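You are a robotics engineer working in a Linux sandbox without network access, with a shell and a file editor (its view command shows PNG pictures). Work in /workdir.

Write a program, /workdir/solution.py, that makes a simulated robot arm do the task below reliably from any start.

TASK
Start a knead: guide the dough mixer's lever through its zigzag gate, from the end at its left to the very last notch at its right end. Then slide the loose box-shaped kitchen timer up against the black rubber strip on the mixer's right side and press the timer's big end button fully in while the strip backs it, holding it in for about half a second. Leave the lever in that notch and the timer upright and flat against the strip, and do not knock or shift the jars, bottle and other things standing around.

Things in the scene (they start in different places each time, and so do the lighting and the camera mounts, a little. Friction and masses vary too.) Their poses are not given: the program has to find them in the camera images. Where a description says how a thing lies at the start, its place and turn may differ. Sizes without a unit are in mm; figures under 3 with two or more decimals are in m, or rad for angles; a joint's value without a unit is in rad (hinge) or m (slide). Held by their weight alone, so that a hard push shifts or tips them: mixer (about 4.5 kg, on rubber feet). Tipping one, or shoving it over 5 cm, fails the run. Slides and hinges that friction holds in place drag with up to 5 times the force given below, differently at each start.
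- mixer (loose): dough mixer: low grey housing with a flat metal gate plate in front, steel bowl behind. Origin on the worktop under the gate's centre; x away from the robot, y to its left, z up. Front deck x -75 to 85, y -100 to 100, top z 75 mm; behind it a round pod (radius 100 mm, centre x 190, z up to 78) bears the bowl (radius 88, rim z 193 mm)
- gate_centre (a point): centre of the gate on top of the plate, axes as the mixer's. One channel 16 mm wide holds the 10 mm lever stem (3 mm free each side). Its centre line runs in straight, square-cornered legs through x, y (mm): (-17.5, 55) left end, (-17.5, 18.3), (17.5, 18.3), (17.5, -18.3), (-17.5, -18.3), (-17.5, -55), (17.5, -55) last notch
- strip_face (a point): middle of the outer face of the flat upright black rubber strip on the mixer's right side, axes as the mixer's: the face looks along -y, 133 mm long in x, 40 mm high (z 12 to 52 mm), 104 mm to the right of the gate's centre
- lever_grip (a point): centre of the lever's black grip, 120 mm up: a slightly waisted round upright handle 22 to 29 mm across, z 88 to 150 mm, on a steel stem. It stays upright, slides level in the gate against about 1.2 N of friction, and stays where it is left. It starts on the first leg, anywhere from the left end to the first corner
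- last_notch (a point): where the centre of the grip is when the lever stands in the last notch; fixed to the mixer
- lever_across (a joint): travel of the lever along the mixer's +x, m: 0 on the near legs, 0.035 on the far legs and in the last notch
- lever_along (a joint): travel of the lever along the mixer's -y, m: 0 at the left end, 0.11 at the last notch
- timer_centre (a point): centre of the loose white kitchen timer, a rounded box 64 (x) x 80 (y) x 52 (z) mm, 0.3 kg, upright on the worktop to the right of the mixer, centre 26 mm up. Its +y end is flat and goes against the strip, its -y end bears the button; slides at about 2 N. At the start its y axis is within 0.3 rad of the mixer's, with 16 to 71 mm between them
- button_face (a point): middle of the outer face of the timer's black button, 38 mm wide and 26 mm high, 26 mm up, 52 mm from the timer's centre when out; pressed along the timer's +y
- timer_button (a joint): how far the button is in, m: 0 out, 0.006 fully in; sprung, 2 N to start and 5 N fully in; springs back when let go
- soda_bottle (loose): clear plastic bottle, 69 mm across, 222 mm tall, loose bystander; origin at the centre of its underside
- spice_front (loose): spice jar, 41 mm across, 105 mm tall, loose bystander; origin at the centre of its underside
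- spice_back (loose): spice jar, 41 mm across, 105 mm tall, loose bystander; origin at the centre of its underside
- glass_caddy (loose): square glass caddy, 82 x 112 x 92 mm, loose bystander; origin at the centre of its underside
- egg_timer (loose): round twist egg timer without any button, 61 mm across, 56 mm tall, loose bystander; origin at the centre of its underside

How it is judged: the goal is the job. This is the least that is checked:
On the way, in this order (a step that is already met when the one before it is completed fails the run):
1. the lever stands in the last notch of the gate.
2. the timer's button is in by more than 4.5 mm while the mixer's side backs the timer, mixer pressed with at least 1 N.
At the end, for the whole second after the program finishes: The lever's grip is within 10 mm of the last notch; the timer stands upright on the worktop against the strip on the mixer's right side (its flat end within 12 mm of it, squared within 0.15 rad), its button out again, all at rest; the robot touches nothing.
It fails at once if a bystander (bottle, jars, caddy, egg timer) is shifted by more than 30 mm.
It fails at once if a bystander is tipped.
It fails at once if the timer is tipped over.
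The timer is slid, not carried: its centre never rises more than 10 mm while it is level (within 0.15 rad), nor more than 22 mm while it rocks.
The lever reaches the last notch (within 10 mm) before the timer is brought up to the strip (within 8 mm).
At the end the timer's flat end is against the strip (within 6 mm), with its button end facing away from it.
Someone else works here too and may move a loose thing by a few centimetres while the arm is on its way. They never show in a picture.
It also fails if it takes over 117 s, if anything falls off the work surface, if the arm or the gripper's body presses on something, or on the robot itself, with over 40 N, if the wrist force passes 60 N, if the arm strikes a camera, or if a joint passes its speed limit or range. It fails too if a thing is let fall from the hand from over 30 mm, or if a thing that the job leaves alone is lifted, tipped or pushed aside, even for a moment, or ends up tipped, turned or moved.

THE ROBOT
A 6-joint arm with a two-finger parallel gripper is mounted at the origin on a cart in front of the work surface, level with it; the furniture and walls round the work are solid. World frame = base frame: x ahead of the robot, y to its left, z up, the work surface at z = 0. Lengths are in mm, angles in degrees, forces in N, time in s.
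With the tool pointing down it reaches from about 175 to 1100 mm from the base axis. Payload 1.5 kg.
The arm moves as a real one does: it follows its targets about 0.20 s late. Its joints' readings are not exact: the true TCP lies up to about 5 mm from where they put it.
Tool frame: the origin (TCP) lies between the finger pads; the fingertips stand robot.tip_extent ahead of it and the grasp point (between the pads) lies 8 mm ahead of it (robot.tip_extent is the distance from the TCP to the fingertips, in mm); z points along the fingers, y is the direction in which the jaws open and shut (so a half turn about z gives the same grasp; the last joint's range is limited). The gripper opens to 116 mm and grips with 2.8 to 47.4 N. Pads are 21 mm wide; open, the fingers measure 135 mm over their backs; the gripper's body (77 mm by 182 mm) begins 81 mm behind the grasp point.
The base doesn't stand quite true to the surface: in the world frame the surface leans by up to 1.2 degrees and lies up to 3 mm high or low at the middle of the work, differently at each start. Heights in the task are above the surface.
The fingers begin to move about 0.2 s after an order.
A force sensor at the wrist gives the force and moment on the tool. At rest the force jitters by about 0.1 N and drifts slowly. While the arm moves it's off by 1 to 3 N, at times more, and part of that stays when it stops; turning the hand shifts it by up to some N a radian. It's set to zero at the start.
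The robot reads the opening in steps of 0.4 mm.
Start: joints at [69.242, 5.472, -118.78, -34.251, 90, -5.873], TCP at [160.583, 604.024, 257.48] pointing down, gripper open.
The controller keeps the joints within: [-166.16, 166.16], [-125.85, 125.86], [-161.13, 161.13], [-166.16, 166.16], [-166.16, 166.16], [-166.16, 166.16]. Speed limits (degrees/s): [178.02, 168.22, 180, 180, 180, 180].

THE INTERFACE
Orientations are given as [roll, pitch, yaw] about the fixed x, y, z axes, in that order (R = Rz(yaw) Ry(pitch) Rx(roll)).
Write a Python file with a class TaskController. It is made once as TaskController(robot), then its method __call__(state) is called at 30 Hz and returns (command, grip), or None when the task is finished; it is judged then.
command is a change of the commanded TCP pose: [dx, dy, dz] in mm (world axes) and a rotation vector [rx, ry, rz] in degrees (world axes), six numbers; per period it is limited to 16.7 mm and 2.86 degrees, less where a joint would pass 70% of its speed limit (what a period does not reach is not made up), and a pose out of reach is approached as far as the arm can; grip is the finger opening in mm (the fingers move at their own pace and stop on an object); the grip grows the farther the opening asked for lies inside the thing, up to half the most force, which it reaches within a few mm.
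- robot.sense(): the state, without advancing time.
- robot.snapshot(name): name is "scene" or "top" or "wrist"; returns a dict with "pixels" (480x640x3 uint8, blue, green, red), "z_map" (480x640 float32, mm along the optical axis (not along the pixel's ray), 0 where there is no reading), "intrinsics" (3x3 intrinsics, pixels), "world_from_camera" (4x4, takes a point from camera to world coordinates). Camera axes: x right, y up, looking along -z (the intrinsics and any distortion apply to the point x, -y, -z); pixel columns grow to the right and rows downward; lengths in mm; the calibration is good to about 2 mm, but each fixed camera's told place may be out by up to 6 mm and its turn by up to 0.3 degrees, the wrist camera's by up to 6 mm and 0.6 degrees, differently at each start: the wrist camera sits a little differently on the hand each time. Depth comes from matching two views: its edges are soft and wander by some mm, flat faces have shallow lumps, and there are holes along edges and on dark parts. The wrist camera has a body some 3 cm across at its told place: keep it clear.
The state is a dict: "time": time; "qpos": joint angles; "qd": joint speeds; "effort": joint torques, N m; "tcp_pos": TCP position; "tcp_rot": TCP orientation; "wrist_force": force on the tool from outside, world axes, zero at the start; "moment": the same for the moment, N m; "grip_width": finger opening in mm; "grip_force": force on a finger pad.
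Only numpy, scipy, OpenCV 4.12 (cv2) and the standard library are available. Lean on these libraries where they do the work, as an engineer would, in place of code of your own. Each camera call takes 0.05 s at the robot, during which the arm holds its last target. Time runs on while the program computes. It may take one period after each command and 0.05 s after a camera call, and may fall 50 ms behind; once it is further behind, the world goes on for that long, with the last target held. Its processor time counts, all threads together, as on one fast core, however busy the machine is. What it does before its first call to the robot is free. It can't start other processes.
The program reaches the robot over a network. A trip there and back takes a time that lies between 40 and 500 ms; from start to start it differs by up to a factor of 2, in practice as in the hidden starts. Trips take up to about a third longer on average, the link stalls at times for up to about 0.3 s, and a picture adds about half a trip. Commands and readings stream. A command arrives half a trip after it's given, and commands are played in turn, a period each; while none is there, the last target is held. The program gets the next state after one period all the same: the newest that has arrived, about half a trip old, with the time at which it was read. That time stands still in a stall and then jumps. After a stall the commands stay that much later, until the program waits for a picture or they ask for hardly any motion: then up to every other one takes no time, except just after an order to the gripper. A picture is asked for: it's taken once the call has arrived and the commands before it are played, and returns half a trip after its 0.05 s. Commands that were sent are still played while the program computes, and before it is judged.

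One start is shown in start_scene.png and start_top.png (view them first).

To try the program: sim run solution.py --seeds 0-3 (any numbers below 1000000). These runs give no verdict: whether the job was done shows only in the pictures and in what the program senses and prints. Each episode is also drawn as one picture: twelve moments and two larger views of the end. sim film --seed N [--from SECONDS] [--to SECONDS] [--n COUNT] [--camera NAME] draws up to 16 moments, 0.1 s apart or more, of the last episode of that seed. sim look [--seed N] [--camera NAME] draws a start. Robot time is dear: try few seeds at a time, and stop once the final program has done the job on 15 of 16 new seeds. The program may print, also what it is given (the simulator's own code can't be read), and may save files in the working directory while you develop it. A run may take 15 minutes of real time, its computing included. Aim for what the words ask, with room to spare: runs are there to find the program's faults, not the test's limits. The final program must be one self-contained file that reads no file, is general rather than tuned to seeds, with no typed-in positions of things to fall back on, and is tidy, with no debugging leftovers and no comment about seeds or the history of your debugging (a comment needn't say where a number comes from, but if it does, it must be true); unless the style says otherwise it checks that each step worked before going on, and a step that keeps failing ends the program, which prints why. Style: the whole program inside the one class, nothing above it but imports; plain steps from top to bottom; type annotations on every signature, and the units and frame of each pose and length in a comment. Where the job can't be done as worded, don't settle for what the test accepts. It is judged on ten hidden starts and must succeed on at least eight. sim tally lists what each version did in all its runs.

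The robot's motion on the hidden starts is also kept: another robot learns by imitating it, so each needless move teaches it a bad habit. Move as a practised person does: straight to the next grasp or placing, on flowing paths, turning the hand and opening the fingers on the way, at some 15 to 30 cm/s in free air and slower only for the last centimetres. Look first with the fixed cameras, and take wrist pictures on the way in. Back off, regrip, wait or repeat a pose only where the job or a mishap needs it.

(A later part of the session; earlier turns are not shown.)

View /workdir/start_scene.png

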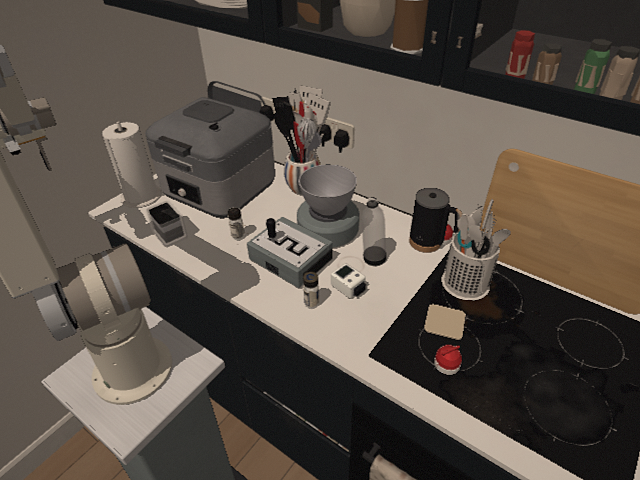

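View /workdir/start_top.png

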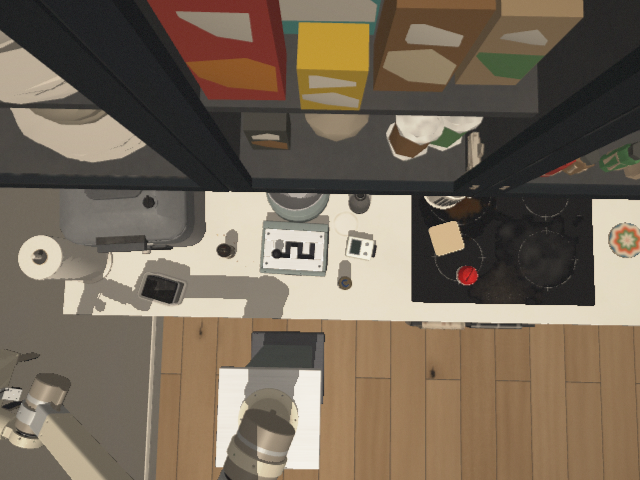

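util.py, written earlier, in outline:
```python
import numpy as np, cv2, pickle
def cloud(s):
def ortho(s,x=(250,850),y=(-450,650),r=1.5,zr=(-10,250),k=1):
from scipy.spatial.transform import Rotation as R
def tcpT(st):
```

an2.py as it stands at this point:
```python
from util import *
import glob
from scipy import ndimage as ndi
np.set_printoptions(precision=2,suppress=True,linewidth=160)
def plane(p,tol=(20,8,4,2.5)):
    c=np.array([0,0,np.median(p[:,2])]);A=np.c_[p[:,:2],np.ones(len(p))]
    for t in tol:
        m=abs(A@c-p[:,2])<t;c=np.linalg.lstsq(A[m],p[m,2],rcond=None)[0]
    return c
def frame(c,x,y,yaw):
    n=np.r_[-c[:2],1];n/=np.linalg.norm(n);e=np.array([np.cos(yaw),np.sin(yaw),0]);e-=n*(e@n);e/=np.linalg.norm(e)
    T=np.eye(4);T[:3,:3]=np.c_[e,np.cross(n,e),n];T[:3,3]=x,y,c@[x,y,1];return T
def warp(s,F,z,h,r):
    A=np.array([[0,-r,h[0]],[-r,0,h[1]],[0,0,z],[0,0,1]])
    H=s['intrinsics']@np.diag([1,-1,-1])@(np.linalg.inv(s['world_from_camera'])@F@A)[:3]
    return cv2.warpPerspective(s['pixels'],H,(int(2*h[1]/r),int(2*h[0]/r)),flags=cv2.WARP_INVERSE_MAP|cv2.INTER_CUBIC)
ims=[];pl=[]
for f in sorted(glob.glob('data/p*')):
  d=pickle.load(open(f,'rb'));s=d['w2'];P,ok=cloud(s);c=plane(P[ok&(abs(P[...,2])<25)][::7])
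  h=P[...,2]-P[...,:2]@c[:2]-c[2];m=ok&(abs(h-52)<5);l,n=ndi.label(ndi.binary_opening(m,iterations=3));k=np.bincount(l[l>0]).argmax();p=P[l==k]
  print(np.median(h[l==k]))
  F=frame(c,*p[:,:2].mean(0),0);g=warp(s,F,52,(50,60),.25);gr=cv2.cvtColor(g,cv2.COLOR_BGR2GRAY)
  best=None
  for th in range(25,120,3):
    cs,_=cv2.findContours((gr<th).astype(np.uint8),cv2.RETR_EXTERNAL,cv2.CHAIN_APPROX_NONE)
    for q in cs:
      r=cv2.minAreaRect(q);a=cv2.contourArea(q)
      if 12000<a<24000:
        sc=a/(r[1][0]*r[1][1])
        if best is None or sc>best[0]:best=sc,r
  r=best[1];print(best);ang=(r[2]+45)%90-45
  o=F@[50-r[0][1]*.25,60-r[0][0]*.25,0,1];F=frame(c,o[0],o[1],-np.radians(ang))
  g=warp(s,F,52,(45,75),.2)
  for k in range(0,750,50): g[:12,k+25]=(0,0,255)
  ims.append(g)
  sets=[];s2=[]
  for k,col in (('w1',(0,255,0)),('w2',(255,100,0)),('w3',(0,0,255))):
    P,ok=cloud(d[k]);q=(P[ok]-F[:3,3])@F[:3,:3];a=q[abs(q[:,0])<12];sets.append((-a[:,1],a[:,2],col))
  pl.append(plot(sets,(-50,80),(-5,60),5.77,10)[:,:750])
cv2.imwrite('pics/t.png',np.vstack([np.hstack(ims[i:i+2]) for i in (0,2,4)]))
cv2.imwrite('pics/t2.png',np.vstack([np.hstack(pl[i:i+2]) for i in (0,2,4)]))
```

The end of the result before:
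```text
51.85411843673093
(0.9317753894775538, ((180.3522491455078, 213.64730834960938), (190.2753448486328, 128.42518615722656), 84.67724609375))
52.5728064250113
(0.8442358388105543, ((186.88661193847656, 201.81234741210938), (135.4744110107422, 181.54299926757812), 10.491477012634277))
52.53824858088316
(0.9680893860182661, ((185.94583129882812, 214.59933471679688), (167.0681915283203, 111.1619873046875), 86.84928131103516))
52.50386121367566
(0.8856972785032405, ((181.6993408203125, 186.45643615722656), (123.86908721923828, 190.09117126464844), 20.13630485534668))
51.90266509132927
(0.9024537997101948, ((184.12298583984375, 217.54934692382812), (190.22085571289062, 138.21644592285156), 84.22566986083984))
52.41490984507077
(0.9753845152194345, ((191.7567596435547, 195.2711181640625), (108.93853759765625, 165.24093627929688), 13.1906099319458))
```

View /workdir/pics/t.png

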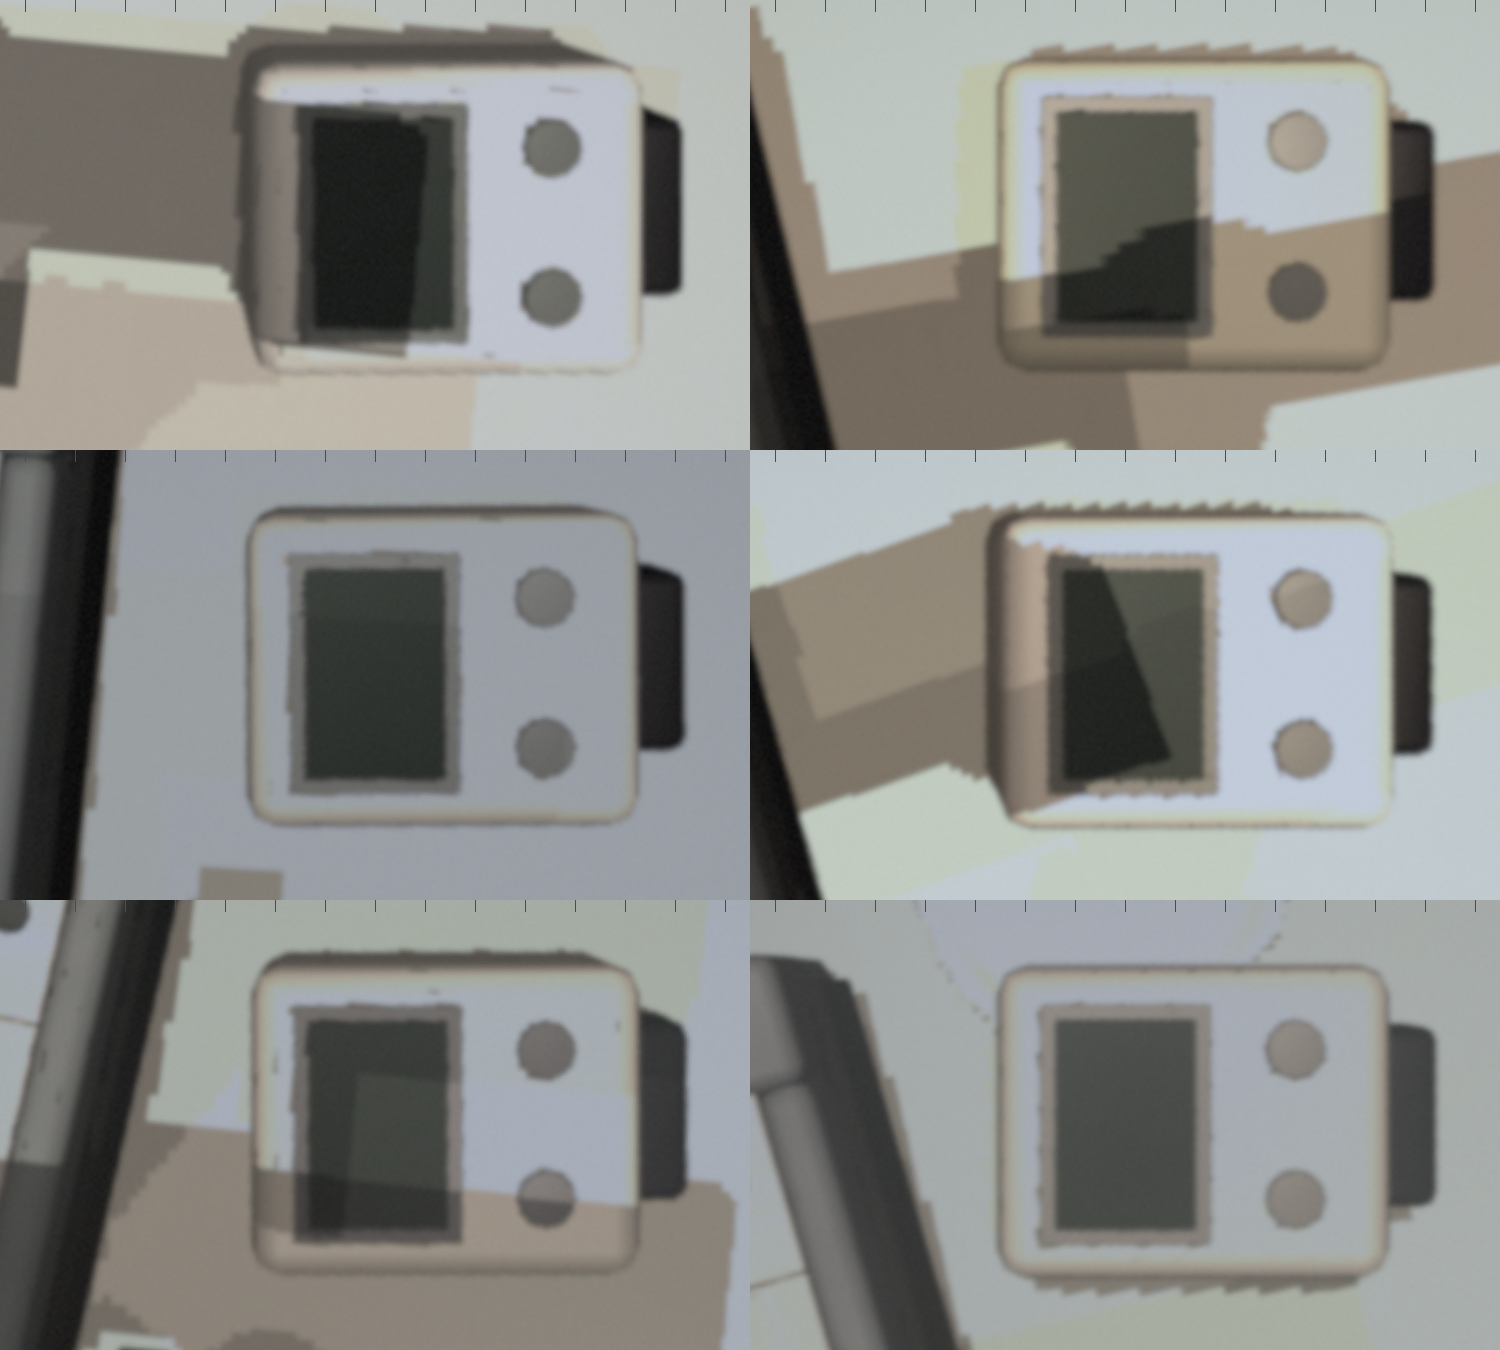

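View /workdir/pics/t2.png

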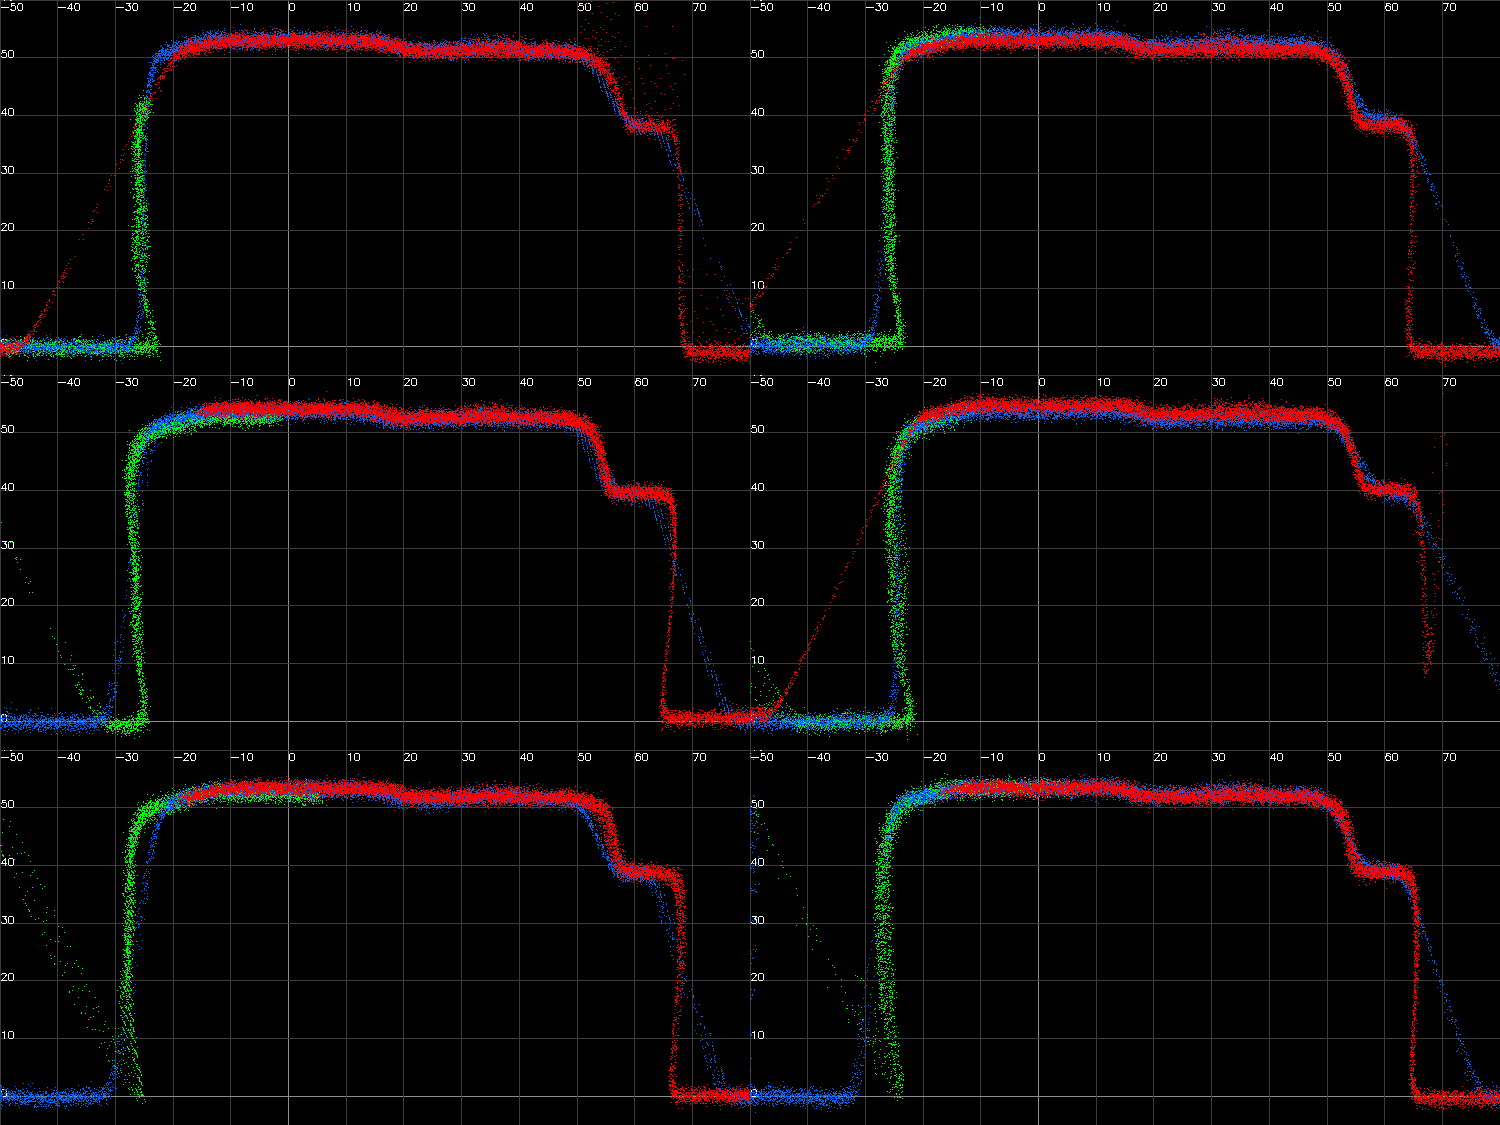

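```bash
cd /workdir; cat > solution.py <<'E'
from typing import Any, Generator, Optional

import cv2
import numpy as np
from scipy import ndimage
from scipy.spatial.transform import Rotation


class TaskController:
    """Guides the mixer's lever through its gate, then pushes the timer home and presses its button.

    Lengths are in mm, angles in degrees, forces in N, times in s.
    A frame is a 4x4 matrix that takes points from an object's axes to the world's.
    The mixer's and the timer's frames have their origins on the worktop, z along its normal.
    A hand pose is [x, y, z, yaw, pitch, roll] of the TCP in a named frame; with all three
    angles zero the fingers point down, the jaws open along y and the camera is on the +x side.
    """

    Command = tuple[np.ndarray, float]
    Steps = Generator[Command, None, Any]
    View = dict[str, np.ndarray]

    class StepFailed(Exception):
        """A step could not be done; the message says why."""

    PERIOD = 1 / 30  # s
    TRIES = 3

    # Hand, tool frame (mm).
    HAND_DOWN = Rotation.from_euler("x", 180, degrees=True)
    CAMERA_MOUNT = np.array([[0.0, 0.9661, 0.2582, 77.19],  # tool from wrist camera, as told
                             [1.0, 0.0, 0.0, 13.55],
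                             [0.0, 0.2582, -0.9661, -160.38],
                             [0.0, 0.0, 0.0, 1.0]])
    FINGER_HALF_WIDTH = 10.5
    FINGER_THICKNESS = 9.5
    LEVER_OPENING = 70.0

    # Mixer, mixer frame (mm).
    GATE = np.array([(-17.5, 55.0), (-17.5, 18.3), (17.5, 18.3), (17.5, -18.3),
                     (-17.5, -18.3), (-17.5, -55.0), (17.5, -55.0)])  # channel's centre line
    CHANNEL_HALF_WIDTH = 8.0
    SCREWS = ((46.0, 78.0), (46.0, -78.0), (-46.0, 78.0), (-46.0, -78.0))
    DECK_Z = 75.0
    LEVER_TOP_Z = 150.0
    STRIP_Y = -104.0

    # Timer, timer frame (mm).
    TIMER_HALF_WIDTH = 32.0
    FLAT_END_Y = 40.0
    BUTTON_Y = -52.0
    BUTTON_TRAVEL = 6.0
    TIMER_TOP_Z = 53.0
    PIVOT_Y = 33.0  # a timer steered from its button turns about this point

    # Working heights of the fingertips above the worktop (mm).
    TRAVEL_Z = 265.0  # over the bottle
    LOOK_Z = 185.0
    HOLD_LEVER_Z = 120.0
    PUSH_Z = 17.0
    PUSH_PITCH = -10.0  # degrees; leans the camera away from what stands behind the timer

    # Speeds (mm/s, the last degrees/s).
    FAST = 260.0
    NEAR = 130.0
    SLIDE = 55.0
    CREEP = 4.0
    TURN = 60.0

    # Forces (N).
    BUMP_FORCE = 18.0
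    PRESS_FORCE = 9.0  # the button's 5 N, and room for the sensor's error

    PIXEL = 0.75  # mm, in pictures redrawn as seen from straight above

    def __init__(self, robot: Any) -> None:
        self.robot = robot
        self.tip = float(robot.tip_extent)  # mm, TCP to fingertips
        self.state: dict[str, Any] = {}
        self.position = np.zeros(3)  # commanded TCP, world frame, mm
        self.rotation = Rotation.identity()  # commanded, world from tool
        self.opening = self.LEVER_OPENING  # commanded, mm
        self.camera_fix = np.eye(4)  # told wrist camera from true wrist camera
        self.mixer = np.eye(4)  # frame
        self.timer = np.eye(4)  # frame
        self.gate_pattern = self._draw_gate()
        self.timer_pattern = self._draw_timer()
        self.steps = self._job()

    def __call__(self, state: dict[str, Any]) -> Optional[Command]:
        self.state = state
        try:
            return next(self.steps, None)
        except self.StepFailed as failure:
            print(f"Stopped: {failure}")
            return None

    # ------------------------------------------------------------------ the job

    def _job(self) -> Steps:
        self.position = np.array(self.state["tcp_pos"], float)
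        self.rotation = Rotation.from_euler("xyz", self.state["tcp_rot"], degrees=True)

        # 1. Find the mixer with the top camera, go there and look closely.
        view = self._look("top")
        self.mixer = self._find_mixer(view, self._find_deck(view))
        yield from self._go_over_mixer()
        view = self._look("wrist", calibrate=True)
        self.mixer = self._find_mixer(view, self.mixer)
        lever = self._find_lever(view)

        # 2. Guide the lever to the last notch; check it on the way to the timer.
        for _ in range(self.TRIES):
            guided = yield from self._guide_lever(lever)
            yield from self._leave_lever(toward_timer=guided)
            view = self._look("wrist")
            self.mixer = self._find_mixer(view, self.mixer)
            lever = self._find_lever(view)
            miss = np.linalg.norm(lever - self.GATE[-1])
            if miss < 5.0:
                break
            print(f"The lever is {miss:.0f} mm from the last notch.")
        else:
            raise self.StepFailed("the lever would not go into the last notch")
        if not guided:
            yield from self._leave_lever(toward_timer=True)
            view = self._look("wrist")

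        # 3. Slide the timer to the strip and press its button; check it while drawing back.
        self.timer = self._find_timer(view)
        for _ in range(self.TRIES):
            pressed = (yield from self._slide_timer()) and (yield from self._press_button())
            yield from self._leave_timer()
            self.timer = self._find_timer(self._look("wrist"))
            gap, skew = self._timer_seat()
            report = f"timer {gap:.1f} mm from the strip, {skew:.1f} degrees askew"
            if pressed and gap < 4.0 and abs(skew) < 4.0:
                print(f"Done: lever {miss:.1f} mm from the last notch, button pressed, {report}.")
                return
            print(f"Button {'pressed' if pressed else 'not pressed'}, {report}.")
        raise self.StepFailed("the timer would not be pressed flat against the strip")

    def _go_over_mixer(self) -> Steps:
        """Cross above the bystanders and come down over the gate's first leg."""
        start = self._hand_pose(self.mixer)
        goal = self._pose(*self.GATE[:2].mean(axis=0), self.LOOK_Z)  # mixer frame
        bend = start + (goal - start) * (1 - 70.0 / np.linalg.norm(goal[:2] - start[:2]))
        bend[2] = self.TRAVEL_Z + self.tip
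        yield from self._move(self.mixer, [(bend, self.FAST), (goal, self.FAST)], blend=0.15)

    def _guide_lever(self, lever: np.ndarray) -> Steps:
        """Grip the lever at x, y (mixer frame) and lead it along the gate; True if nothing stopped it."""
        self.opening = self.LEVER_OPENING
        above = self._pose(*lever, self.LEVER_TOP_Z + 22.0)  # mixer frame
        grasp = self._pose(*lever, self.HOLD_LEVER_Z)  # mixer frame
        if not (yield from self._move(self.mixer, [(above, self.NEAR), (grasp, self.NEAR)])):
            return False

        # While the fingers close, see the gate once more from close by.
        self.opening = 10.0
        yield from self._hold(0.2)
        self.mixer = self._find_mixer(self._look("wrist"), self.mixer)
        for _ in range(round(1.5 / self.PERIOD)):
            if self.state["grip_force"] > 8.0:
                break
            yield from self._hold(self.PERIOD)
        hand = self._hand_pose(self.mixer)
        if not 18.0 < self.state["grip_width"] < 33.0 or np.linalg.norm(hand[:2] - lever) > 6.0:
            return False

        # The jaws centre the lever in y; in x it keeps its place on the pads.
        on_pads = hand[0] - lever[0]
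        corners = self.GATE[self._gate_leg(lever) + 1:]
        path = [(self._pose(x + on_pads, y, hand[2] - self.tip), self.SLIDE) for x, y in corners]
        return (yield from self._move(self.mixer, path, blend=0.07))

    def _leave_lever(self, toward_timer: bool) -> Steps:
        """Let go and rise to where the camera sees the gate, and if asked the timer too."""
        self.opening = self.LEVER_OPENING
        yield from self._hold(0.2)
        x, y = self._hand_pose(self.mixer)[:2]
        path = [(self._pose(x, y, self.LOOK_Z - 8.0), self.NEAR)]  # mixer frame
        if toward_timer:
            path.append((self._pose(-10.0, self.STRIP_Y - 15.0, self.LOOK_Z), self.NEAR * 1.4))
        yield from self._move(self.mixer, path, guarded=False)

    def _slide_timer(self) -> Steps:
        """Push the timer by its button, with the back of a shut finger, up to the strip.

        The finger's flat back steers it square on the way. True if nothing stopped the hand.
        """
        self.opening = 0.0
        x, y, _, skew = self._flat_pose(self.timer, self.mixer)
        reach = self.FINGER_THICKNESS - self.BUTTON_Y + self.PIVOT_Y  # mm, TCP to pivot
        pivot = np.array([x, y]) + self.PIVOT_Y * self._heading(skew)  # mixer frame
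        home_y = self.STRIP_Y - self.FLAT_END_Y + self.PIVOT_Y  # of the pivot, mixer frame

        def behind(point: np.ndarray, yaw: float, clear: float = 0.0, z: float = self.PUSH_Z) -> np.ndarray:
            """Hand pose (mixer frame), `clear` mm short of the button of a timer with this pivot and yaw."""
            return self._pose(*(point - (reach + clear) * self._heading(yaw)), z, yaw, self.PUSH_PITCH)

        path = [(behind(pivot, skew, 16.0, self.TIMER_TOP_Z + 35.0), self.FAST * 0.8),
                (behind(pivot, skew, 16.0), self.NEAR),
                (behind(pivot, skew), self.SLIDE)]
        arc = float(np.clip(0.8 * (home_y - pivot[1]), 2.0, 5.0 + 2.5 * abs(skew)))  # mm
        for yaw in np.linspace(skew, 0.0, 9)[1:]:
            pivot = pivot + arc / 8 * self._heading(yaw + skew / 16)
            path.append((behind(pivot, yaw), self.SLIDE))
        path.append((behind(np.array([pivot[0], home_y + 3.0]), 0.0), self.SLIDE))
        return (yield from self._move(self.mixer, path))

    def _press_button(self) -> Steps:
        """Press on until the button is felt to bottom, and hold it; True if it did, at the strip."""
        inward = self.mixer[:3, 1]
        bottom_y = self.STRIP_Y - self.FLAT_END_Y + self.BUTTON_Y + self.BUTTON_TRAVEL - self.FINGER_THICKNESS
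        while (self.free_force - self.state["wrist_force"]) @ inward < self.PRESS_FORCE:
            if self._hand_pose(self.mixer)[1] > bottom_y + 10.0:
                return False
            yield self._command(self.position + inward * self.CREEP * self.PERIOD, self.rotation)
        yield from self._hold(0.5)
        return True

    def _leave_timer(self) -> Steps:
        """Draw back off the button and rise to where the camera sees the timer."""
        hand = self._hand_pose(self.mixer)
        back = hand + [0.0, -18.0, 0.0, 0.0, 0.0, 0.0]  # mixer frame
        up = self._pose(hand[0], hand[1], self.TIMER_TOP_Z + 70.0, 0.0, self.PUSH_PITCH)  # mixer frame
        clear = back + [0.0, 0.0, 50.0, 0.0, 0.0, 0.0]  # mixer frame
        path = [(back, self.SLIDE), (clear, self.NEAR * 1.2), (up, self.NEAR * 1.2)]
        yield from self._move(self.mixer, path, guarded=False)

    def _timer_seat(self) -> tuple[float, float]:
        """Gap (mm) from the middle of the timer's flat end to the strip, and its skew (degrees)."""
        _, y, _, skew = self._flat_pose(self.timer, self.mixer)
        return self.STRIP_Y - y - self.FLAT_END_Y * self._heading(skew)[1], skew

    def _gate_leg(self, point: np.ndarray) -> int:
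        """Index of the gate's leg nearest to x, y (mixer frame)."""
        low = np.minimum(self.GATE[:-1], self.GATE[1:])
        high = np.maximum(self.GATE[:-1], self.GATE[1:])
        return int(np.argmin(np.linalg.norm(np.clip(point, low, high) - point, axis=1)))

    # ------------------------------------------------------------------ motion

    def _move(self, frame: np.ndarray, path: list[tuple[np.ndarray, float]],
              blend: float = 0.09, guarded: bool = True) -> Steps:
        """Flow through (hand pose in `frame`, speed) pairs, rounding corners over about `blend` s.

        A guarded move that meets something stops pressing on it and returns False.
        """
        poses = np.array([self._hand_pose(frame)] + [pose for pose, _ in path])
        legs = np.diff(poses, axis=0)
        spans = np.maximum(np.linalg.norm(legs[:, :3], axis=1) / [speed for _, speed in path],
                           np.linalg.norm(legs[:, 3:], axis=1) / self.TURN)
        times = np.r_[0.0, np.cumsum(spans + 1e-6)]
        ticks = np.arange(-2 * blend, times[-1] + 2 * blend + self.PERIOD, self.PERIOD)
        track = np.column_stack([np.interp(ticks, times, values) for values in poses.T])
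        track = ndimage.gaussian_filter1d(track, blend / self.PERIOD, axis=0, mode="nearest", truncate=2.0)
        positions = track[:, :3] @ frame[:3, :3].T + frame[:3, 3]
        rotations = (Rotation.from_matrix(frame[:3, :3])
                     * Rotation.from_euler("ZYX", track[:, 3:], degrees=True) * self.HAND_DOWN)

        self.free_force = np.array(self.state["wrist_force"])
        for tick, position in enumerate(positions):
            if guarded and np.linalg.norm(self.state["wrist_force"] - self.free_force) > self.BUMP_FORCE:
                print("The hand met something unexpected.")
                felt = self._hand_pose(frame)
                felt[:3] = self._in_frame(self.state["tcp_pos"], frame)
                yield from self._move(frame, [(felt, self.FAST)], blend=0.03, guarded=False)
                return False
            yield self._command(position, rotations[tick])
        return True

    def _hold(self, seconds: float) -> Steps:
        for _ in range(round(seconds / self.PERIOD)):
            yield np.zeros(6), self.opening

    def _command(self, position: np.ndarray, rotation: Rotation) -> Command:
        """The step that takes the commanded TCP to this pose (world frame)."""
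        step = np.r_[position - self.position, (rotation * self.rotation.inv()).as_rotvec(degrees=True)]
        self.position, self.rotation = position, rotation
        return step, self.opening

    def _pose(self, x: float, y: float, z: float, yaw: float = 0.0, pitch: float = 0.0) -> np.ndarray:
        """The hand pose that puts the fingertips at x, y, z, in the same frame."""
        along = Rotation.from_euler("ZY", [yaw, pitch], degrees=True).apply([0.0, 0.0, self.tip])
        return np.r_[along + [x, y, z], yaw, pitch, 0.0]

    def _hand_pose(self, frame: np.ndarray) -> np.ndarray:
        """The commanded hand pose in `frame`."""
        turn = Rotation.from_matrix(frame[:3, :3].T) * self.rotation * self.HAND_DOWN.inv()
        return np.r_[self._in_frame(self.position, frame), turn.as_euler("ZYX", degrees=True)]

    # ------------------------------------------------------------------ seeing

    def _look(self, camera: str, calibrate: bool = False) -> View:
        """Take a picture and add its depth readings as "points" (world frame, nan in holes)."""
        view = dict(self.robot.snapshot(camera))
        stride = 2 if camera == "wrist" else 1
        rows, columns = np.mgrid[:480:stride, :640:stride]
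        depth = view["z_map"][::stride, ::stride]
        (fx, _, cx), (_, fy, cy), _ = view["intrinsics"]
        points = np.dstack([(columns - cx) / fx, (cy - rows) / fy, -np.ones(depth.shape)])
        points *= np.where(depth > 0, depth, np.nan)[..., None]  # camera frame
        if calibrate:
            self._calibrate_camera(points.reshape(-1, 3))
        if camera == "wrist":
            view["world_from_camera"] = view["world_from_camera"] @ self.camera_fix
        view["points"] = points @ view["world_from_camera"][:3, :3].T + view["world_from_camera"][:3, 3]
        return view

    def _calibrate_camera(self, points: np.ndarray) -> None:
        """Correct the wrist camera's place by where its points (camera frame) show the open fingers."""
        x, y, z = (points @ self.CAMERA_MOUNT[:3, :3].T + self.CAMERA_MOUNT[:3, 3]).T  # tool frame
        pads = (z > -32.0) & (z < 0.0) & (np.abs(x) < 25.0)
        x, y = x[pads], y[pads]
        half = self.state["grip_width"] / 2
        if min(np.sum(y < 0), np.sum(y > 0)) < 50:
            raise self.StepFailed("the wrist camera does not see the fingers")
        front, middle = np.percentile(x, 85), 0.0
        for slack in (10.0, 3.0):
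            inner = (x < front - 3.0) & (x > front - 12.0) & (np.abs(np.abs(y - middle) - half) < slack)
            middle = (np.median(y[inner & (y < 0)]) + np.median(y[inner & (y > 0)])) / 2
            front = np.median(x[np.abs(np.abs(y - middle) - half - 5.0) < 2.0])
        error = np.array([front - self.FINGER_HALF_WIDTH, middle, 0.0])  # tool frame
        if not np.linalg.norm(error) < 12.0:
            raise self.StepFailed("the fingers are not where the wrist camera should see them")
        self.camera_fix[:3, 3] = -error @ self.CAMERA_MOUNT[:3, :3]

    def _find_deck(self, view: View) -> np.ndarray:
        """A rough frame for the mixer: under the largest level patch at the deck's height."""
        ahead = view["points"][view["points"][..., 0] > 300.0]  # beyond the robot's cart
        worktop = self._level_frame(ahead, np.eye(4), 0.0)
        local = self._in_frame(view["points"], worktop)
        at_height = np.abs(local[..., 2] - self.DECK_Z) < 8.0
        side = round(160.0 * view["intrinsics"][0, 0] / view["world_from_camera"][2, 3])  # pixels
        share = cv2.blur(at_height.astype(np.float32), (side, side)) * at_height
        if share.max() < 0.5:
            raise self.StepFailed("the top camera does not see the mixer")
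        x, y, _ = local.reshape(-1, 3)[share.argmax()]
        return worktop @ self._flat_frame(x, y, 0.0)

    def _find_mixer(self, view: View, guess: np.ndarray) -> np.ndarray:
        """The mixer's frame, from the outline of its gate near the frame `guess`."""
        local = self._in_frame(view["points"], guess)
        near = view["points"][np.hypot(local[..., 0], local[..., 1]) < 260.0]
        level = self._level_frame(near, guess, self.DECK_Z)
        return self._match(view, self.gate_pattern, level, self.DECK_Z, 60.0, 20.0, "the mixer's gate")

    def _find_lever(self, view: View) -> np.ndarray:
        """x, y of the lever (mixer frame), from the top of its grip."""
        local = self._in_frame(view["points"], self.mixer).reshape(-1, 3)
        top = local[np.all(np.abs(local - [0.0, 0.0, self.LEVER_TOP_Z - 4.0]) < [40.0, 80.0, 10.0], axis=1)]
        if len(top) < 60:
            raise self.StepFailed("the lever is not to be seen")
        top = top[np.linalg.norm(top[:, :2] - np.median(top[:, :2], axis=0), axis=1) < 18.0]
        return top[top[:, 2] > np.percentile(top[:, 2], 90) - 4.0, :2].mean(axis=0)

    def _find_timer(self, view: View) -> np.ndarray:
        """The timer's frame: its top is the patch of that height nearest the strip."""
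        local = self._in_frame(view["points"], self.mixer)
        at_height = (np.abs(local[..., 2] - self.TIMER_TOP_Z) < 7.0) & (local[..., 1] < self.STRIP_Y - 3.0)
        labels, count = ndimage.label(ndimage.binary_opening(at_height, iterations=3))
        patches = [local[labels == label, :2] for label in range(1, count + 1)]
        tops = [patch for patch in patches if cv2.contourArea(cv2.convexHull(np.float32(patch))) > 2000.0]
        if not tops:
            raise self.StepFailed("the timer is not to be seen")
        top = min(tops, key=lambda patch: np.linalg.norm(patch.mean(axis=0) - [0.0, self.STRIP_Y]))
        guess = self.mixer @ self._flat_frame(*top.mean(axis=0), 0.0)
        guess[:3, 3] += guess[:3, 2] * (np.median(local[at_height, 2]) - self.TIMER_TOP_Z + 0.5)
        return self._match(view, self.timer_pattern, guess, self.TIMER_TOP_Z, 20.0, 45.0, "the timer's display")

    def _level_frame(self, points: np.ndarray, guess: np.ndarray, step: float) -> np.ndarray:
        """`guess`, set onto the worktop that `points` (world frame) show, bare or `step` mm higher."""
        x, y, z = self._in_frame(points[::3], guess).T
        z = np.where(z > step / 2, z - step, z)
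        terms = np.column_stack([x, y, np.ones(len(z))])
        low = np.abs(z) < 35.0
        if low.sum() < 300:
            raise self.StepFailed("the worktop is not to be seen")
        plane = np.array([0.0, 0.0, np.median(z[low])])
        for tolerance in (15.0, 6.0, 3.0, 2.5):
            on = np.abs(terms @ plane - z) < tolerance
            plane = np.linalg.lstsq(terms[on], z[on], rcond=None)[0]
        lean = np.eye(4)
        lean[:3, :3] = Rotation.from_rotvec([plane[1], -plane[0], 0.0]).as_matrix()
        lean[2, 3] = plane[2]
        return guess @ lean

    def _match(self, view: View, pattern: np.ndarray, guess: np.ndarray, z: float,
               shift: float, turn: float, name: str) -> np.ndarray:
        """The frame in which `pattern` is seen at height z, within `shift` mm and `turn` degrees of `guess`."""
        grey = np.log(cv2.cvtColor(view["pixels"], cv2.COLOR_BGR2GRAY).astype(np.float32) + 15.0)

        # Search at half resolution.
        coarse = self._outlines(pattern[::2, ::2], 1.0)
        margin = round(shift / (2 * self.PIXEL))
        found = []
        for yaw in np.arange(-turn, turn + 1.0, 4.0):
            frame = guess @ self._flat_frame(0.0, 0.0, yaw)
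            seen = self._from_above(view, grey, frame, z, np.add(coarse.shape, 2 * margin), 2 * self.PIXEL)
            _, score, _, corner = cv2.minMaxLoc(cv2.matchTemplate(self._outlines(seen, 1.0), coarse, cv2.TM_CCORR))
            x, y = (np.array(corner) - margin) * 2 * self.PIXEL
            found.append((score, frame @ self._flat_frame(x, y, 0.0)))
        frame = max(found, key=lambda candidate: candidate[0])[1]

        # Refine at full resolution.
        seen = self._from_above(view, grey, frame, z, np.array(pattern.shape), self.PIXEL)
        warp = np.eye(2, 3, dtype=np.float32)
        stop = (cv2.TERM_CRITERIA_COUNT | cv2.TERM_CRITERIA_EPS, 20, 1e-4)
        try:
            for blur in (2.5, 1.0):
                likeness, warp = cv2.findTransformECC(self._outlines(pattern, blur), self._outlines(seen, blur),
                                                      warp, cv2.MOTION_EUCLIDEAN, stop, None, 1)
        except cv2.error:
            likeness = 0.0
        self.likeness = likeness
        if likeness < 0.3:
            raise self.StepFailed(f"{name} is not to be seen")
        centre = (np.array(pattern.shape[::-1]) - 1) / 2
        x, y = (warp @ np.r_[centre, 1.0] - centre) * self.PIXEL
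        return frame @ self._flat_frame(x, y, np.degrees(np.arctan2(warp[1, 0], warp[0, 0])))

    @staticmethod
    def _from_above(view: View, image: np.ndarray, frame: np.ndarray, z: float,
                    shape: np.ndarray, pixel: float) -> np.ndarray:
        """`image` redrawn on the plane z of `frame`, centred on its origin: columns along x, rows along y."""
        rows, columns = (int(size) for size in shape)
        plane = np.array([[pixel, 0.0, -pixel * (columns - 1) / 2],
                          [0.0, pixel, -pixel * (rows - 1) / 2],
                          [0.0, 0.0, z],
                          [0.0, 0.0, 1.0]])
        in_camera = (np.linalg.inv(view["world_from_camera"]) @ frame @ plane)[:3]
        homography = view["intrinsics"] @ np.diag([1.0, -1.0, -1.0]) @ in_camera
        return cv2.warpPerspective(image, homography, (columns, rows), borderMode=cv2.BORDER_REPLICATE,
                                   flags=cv2.WARP_INVERSE_MAP | cv2.INTER_LINEAR)

    @staticmethod
    def _outlines(image: np.ndarray, blur: float) -> np.ndarray:
        """Band-pass filter (`blur` in pixels): keeps outlines, drops lighting."""
        return cv2.GaussianBlur(image, (0, 0), blur) - cv2.GaussianBlur(image, (0, 0), 2.5 * blur)

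    def _draw_gate(self) -> np.ndarray:
        """The gate plate from above (mixer frame): dark channel and screws."""
        x, y = self._pattern_grid(54.0, 87.0)
        dark = [self._box(x, y, (a + b) / 2, np.abs(a - b) / 2 + self.CHANNEL_HALF_WIDTH)
                for a, b in zip(self.GATE[:-1], self.GATE[1:])]
        dark += [0.5 * self._disc(x, y, centre, 4.0) for centre in self.SCREWS]
        return -np.max(dark, axis=0).astype(np.float32)

    def _draw_timer(self) -> np.ndarray:
        """The timer's top from above (timer frame): dark display in a grey bezel, two grey knobs."""
        x, y = self._pattern_grid(28.5, 36.0)
        dark = [self._box(x, y, (0.0, 13.7), (21.0, 14.0)), 0.35 * self._box(x, y, (0.0, 13.7), (24.0, 17.0)),
                0.35 * self._disc(x, y, (15.0, -20.3), 6.0), 0.35 * self._disc(x, y, (-15.0, -20.3), 6.0)]
        return -np.max(dark, axis=0).astype(np.float32)

    def _pattern_grid(self, half_x: float, half_y: float) -> tuple[np.ndarray, ...]:
        """x and y (mm) of the pixels of a pattern centred on its frame's origin."""
        return np.meshgrid(np.arange(-half_x, half_x + 0.1, self.PIXEL), np.arange(-half_y, half_y + 0.1, self.PIXEL))

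    def _box(self, x: np.ndarray, y: np.ndarray, centre: Any, half: Any) -> np.ndarray:
        inside = np.minimum(half[0] - np.abs(x - centre[0]), half[1] - np.abs(y - centre[1]))
        return np.clip(inside / self.PIXEL + 0.5, 0.0, 1.0)

    def _disc(self, x: np.ndarray, y: np.ndarray, centre: Any, radius: float) -> np.ndarray:
        return np.clip((radius - np.hypot(x - centre[0], y - centre[1])) / self.PIXEL + 0.5, 0.0, 1.0)

    # ------------------------------------------------------------------ frames

    @staticmethod
    def _in_frame(points: np.ndarray, frame: np.ndarray) -> np.ndarray:
        """World points in the axes of `frame`."""
        return (points - frame[:3, 3]) @ frame[:3, :3]

    @staticmethod
    def _flat_frame(x: float, y: float, yaw: float) -> np.ndarray:
        """A frame shifted by x, y and turned by yaw about z."""
        frame = np.eye(4)
        frame[:3, :3] = Rotation.from_euler("z", yaw, degrees=True).as_matrix()
        frame[:2, 3] = x, y
        return frame

    @staticmethod
    def _flat_pose(frame: np.ndarray, parent: np.ndarray) -> tuple[float, float, float, float]:
        """x, y, z and yaw of `frame` in the frame `parent`."""
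        local = np.linalg.inv(parent) @ frame
        return (*local[:3, 3], np.degrees(np.arctan2(local[1, 0], local[0, 0])))

    @staticmethod
    def _heading(yaw: float) -> np.ndarray:
        """x, y of the +y axis of a frame turned by yaw."""
        return np.array([-np.sin(np.radians(yaw)), np.cos(np.radians(yaw))])
E
cat > off.py <<'E'
from util import *
import glob,time
from solution import TaskController as TC
np.set_printoptions(precision=2,suppress=True,linewidth=160)
cv2.setNumThreads(1)
class Rb:
    tip_extent=19
    def snapshot(s,n): return s.v
ims=[];pl=[]
for f in sorted(glob.glob('data/p*')):
    d=pickle.load(open(f,'rb'));r=Rb();c=TC(r);print(f);c.state={'grip_width':69.9}
    t=time.time();r.v=d['top'];v=c._look('top');m=c._find_mixer(v,c._find_deck(v));print(' top',np.array(c._flat_pose(m,np.eye(4))),round(c.likeness,2),round(time.time()-t,3));c.mixer=m
    try: print('  timer top',np.array(c._flat_pose(c._find_timer(v),m)),round(c.likeness,2))
    except Exception as e: print(e)
    t=time.time();r.v=d['w1'];v=c._look('wrist',True);c.mixer=m=c._find_mixer(v,m);l=c._find_lever(v);print(' w1 ',np.array(c._flat_pose(m,np.eye(4))),round(c.likeness,2),'lever',l,'fix',c.CAMERA_MOUNT[:3,:3]@c.camera_fix[:3,3],round(time.time()-t,3))
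    g=c._from_above(v,v['pixels'],m,75,np.array(c.gate_pattern.shape)*3-2,.25);e=cv2.Canny((cv2.resize(-c.gate_pattern,g.shape[1::-1])*255).astype(np.uint8),50,100);g[e>0]=0,0,255;ims.append(g)
    q=c._in_frame(v['points'],m).reshape(-1,3);q=q[(np.hypot(q[:,0]-l[0],q[:,1]-l[1])<25)&(q[:,2]>80)]-[*l,0];a=q[abs(q[:,1])<3];b=q[abs(q[:,0])<3]
    pl.append(plot([(a[:,0],a[:,2],(0,255,0)),(b[:,1],b[:,2],(0,0,255))],(-27,27),(80,160),8,5)[:,:432])
    t=time.time();r.v=d['w2'];v=c._look('wrist');c.mixer=m2=c._find_mixer(v,m);k=c.likeness;T=c._find_timer(v);print(' w2 ',np.array(c._flat_pose(m2,m)),round(k,2),'timer',np.array(c._flat_pose(T,m2)),round(c.likeness,2),round(time.time()-t,3))
    r.v=d['w3'];v=c._look('wrist');T2=c._find_timer(v);print(' w3 timer',np.array(c._flat_pose(T2,m2)),round(c.likeness,2))
cv2.imwrite('pics/t.png',np.vstack([np.hstack(ims[:3]),np.hstack(ims[3:])]));cv2.imwrite('pics/t2.png',np.vstack([np.hstack(pl[:3]),np.hstack(pl[3:])]))
E
OMP_NUM_THREADS=1 python3 off.py
```

View /workdir/pics/t.png

View /workdir/pics/t2.png

```text
data/p453_-134.pkl
 top [ 451.   -132.41    3.58   -4.26] 0.59 0.087
the timer is not to be seen
 w1  [ 448.6  -132.95    5.65   -4.68] 0.61 lever [-15.92  43.66] fix [ 0.17  0.48 -0.  ] 0.045
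 w2  [ 0.22 -0.67  0.03  0.25] 0.55 timer [  26.96 -214.14   -0.12    9.98] 0.77 0.077
 w3 timer [  27.47 -214.98   -0.16   10.  ] 0.77
data/p462_47.pkl
 top [457.54  48.57   4.87   3.99] 0.5 0.056
  timer top [  20.47 -189.68    0.21  -13.95] 0.61
 w1  [458.94  49.89   4.17   2.99] 0.61 lever [-16.01  24.24] fix [ 1.26  0.86 -0.  ] 0.043
Traceback (most recent call last):
  File "/workdir/off.py", line 19, in <module>
    t=time.time();r.v=d['w2'];v=c._look('wrist');c.mixer=m2=c._find_mixer(v,m);k=c.likeness;T=c._find_timer(v);print(' w2 ',np.array(c._flat_pose(m2,m)),round(k,2),'timer',np.array(c._flat_pose(T,m2)),round(c.likeness,2),round(time.time()-t,3))
                                                            ~~~~~~~~~~~~~^^^^^
  File "/workdir/solution.py", line 348, in _find_mixer
    return self._match(view, self.gate_pattern, level, self.DECK_Z, 60.0, 20.0, "the mixer's gate")
           ~~~~~~~~~~~^^^^^^^^^^^^^^^^^^^^^^^^^^^^^^^^^^^^^^^^^^^^^^^^^^^^^^^^^^^^^^^^^^^^^^^^^^^^^
  File "/workdir/solution.py", line 419, in _match
    raise self.StepFailed(f"{name} is not to be seen")
solution.TaskController.StepFailed: the mixer's gate is not to be seen
```

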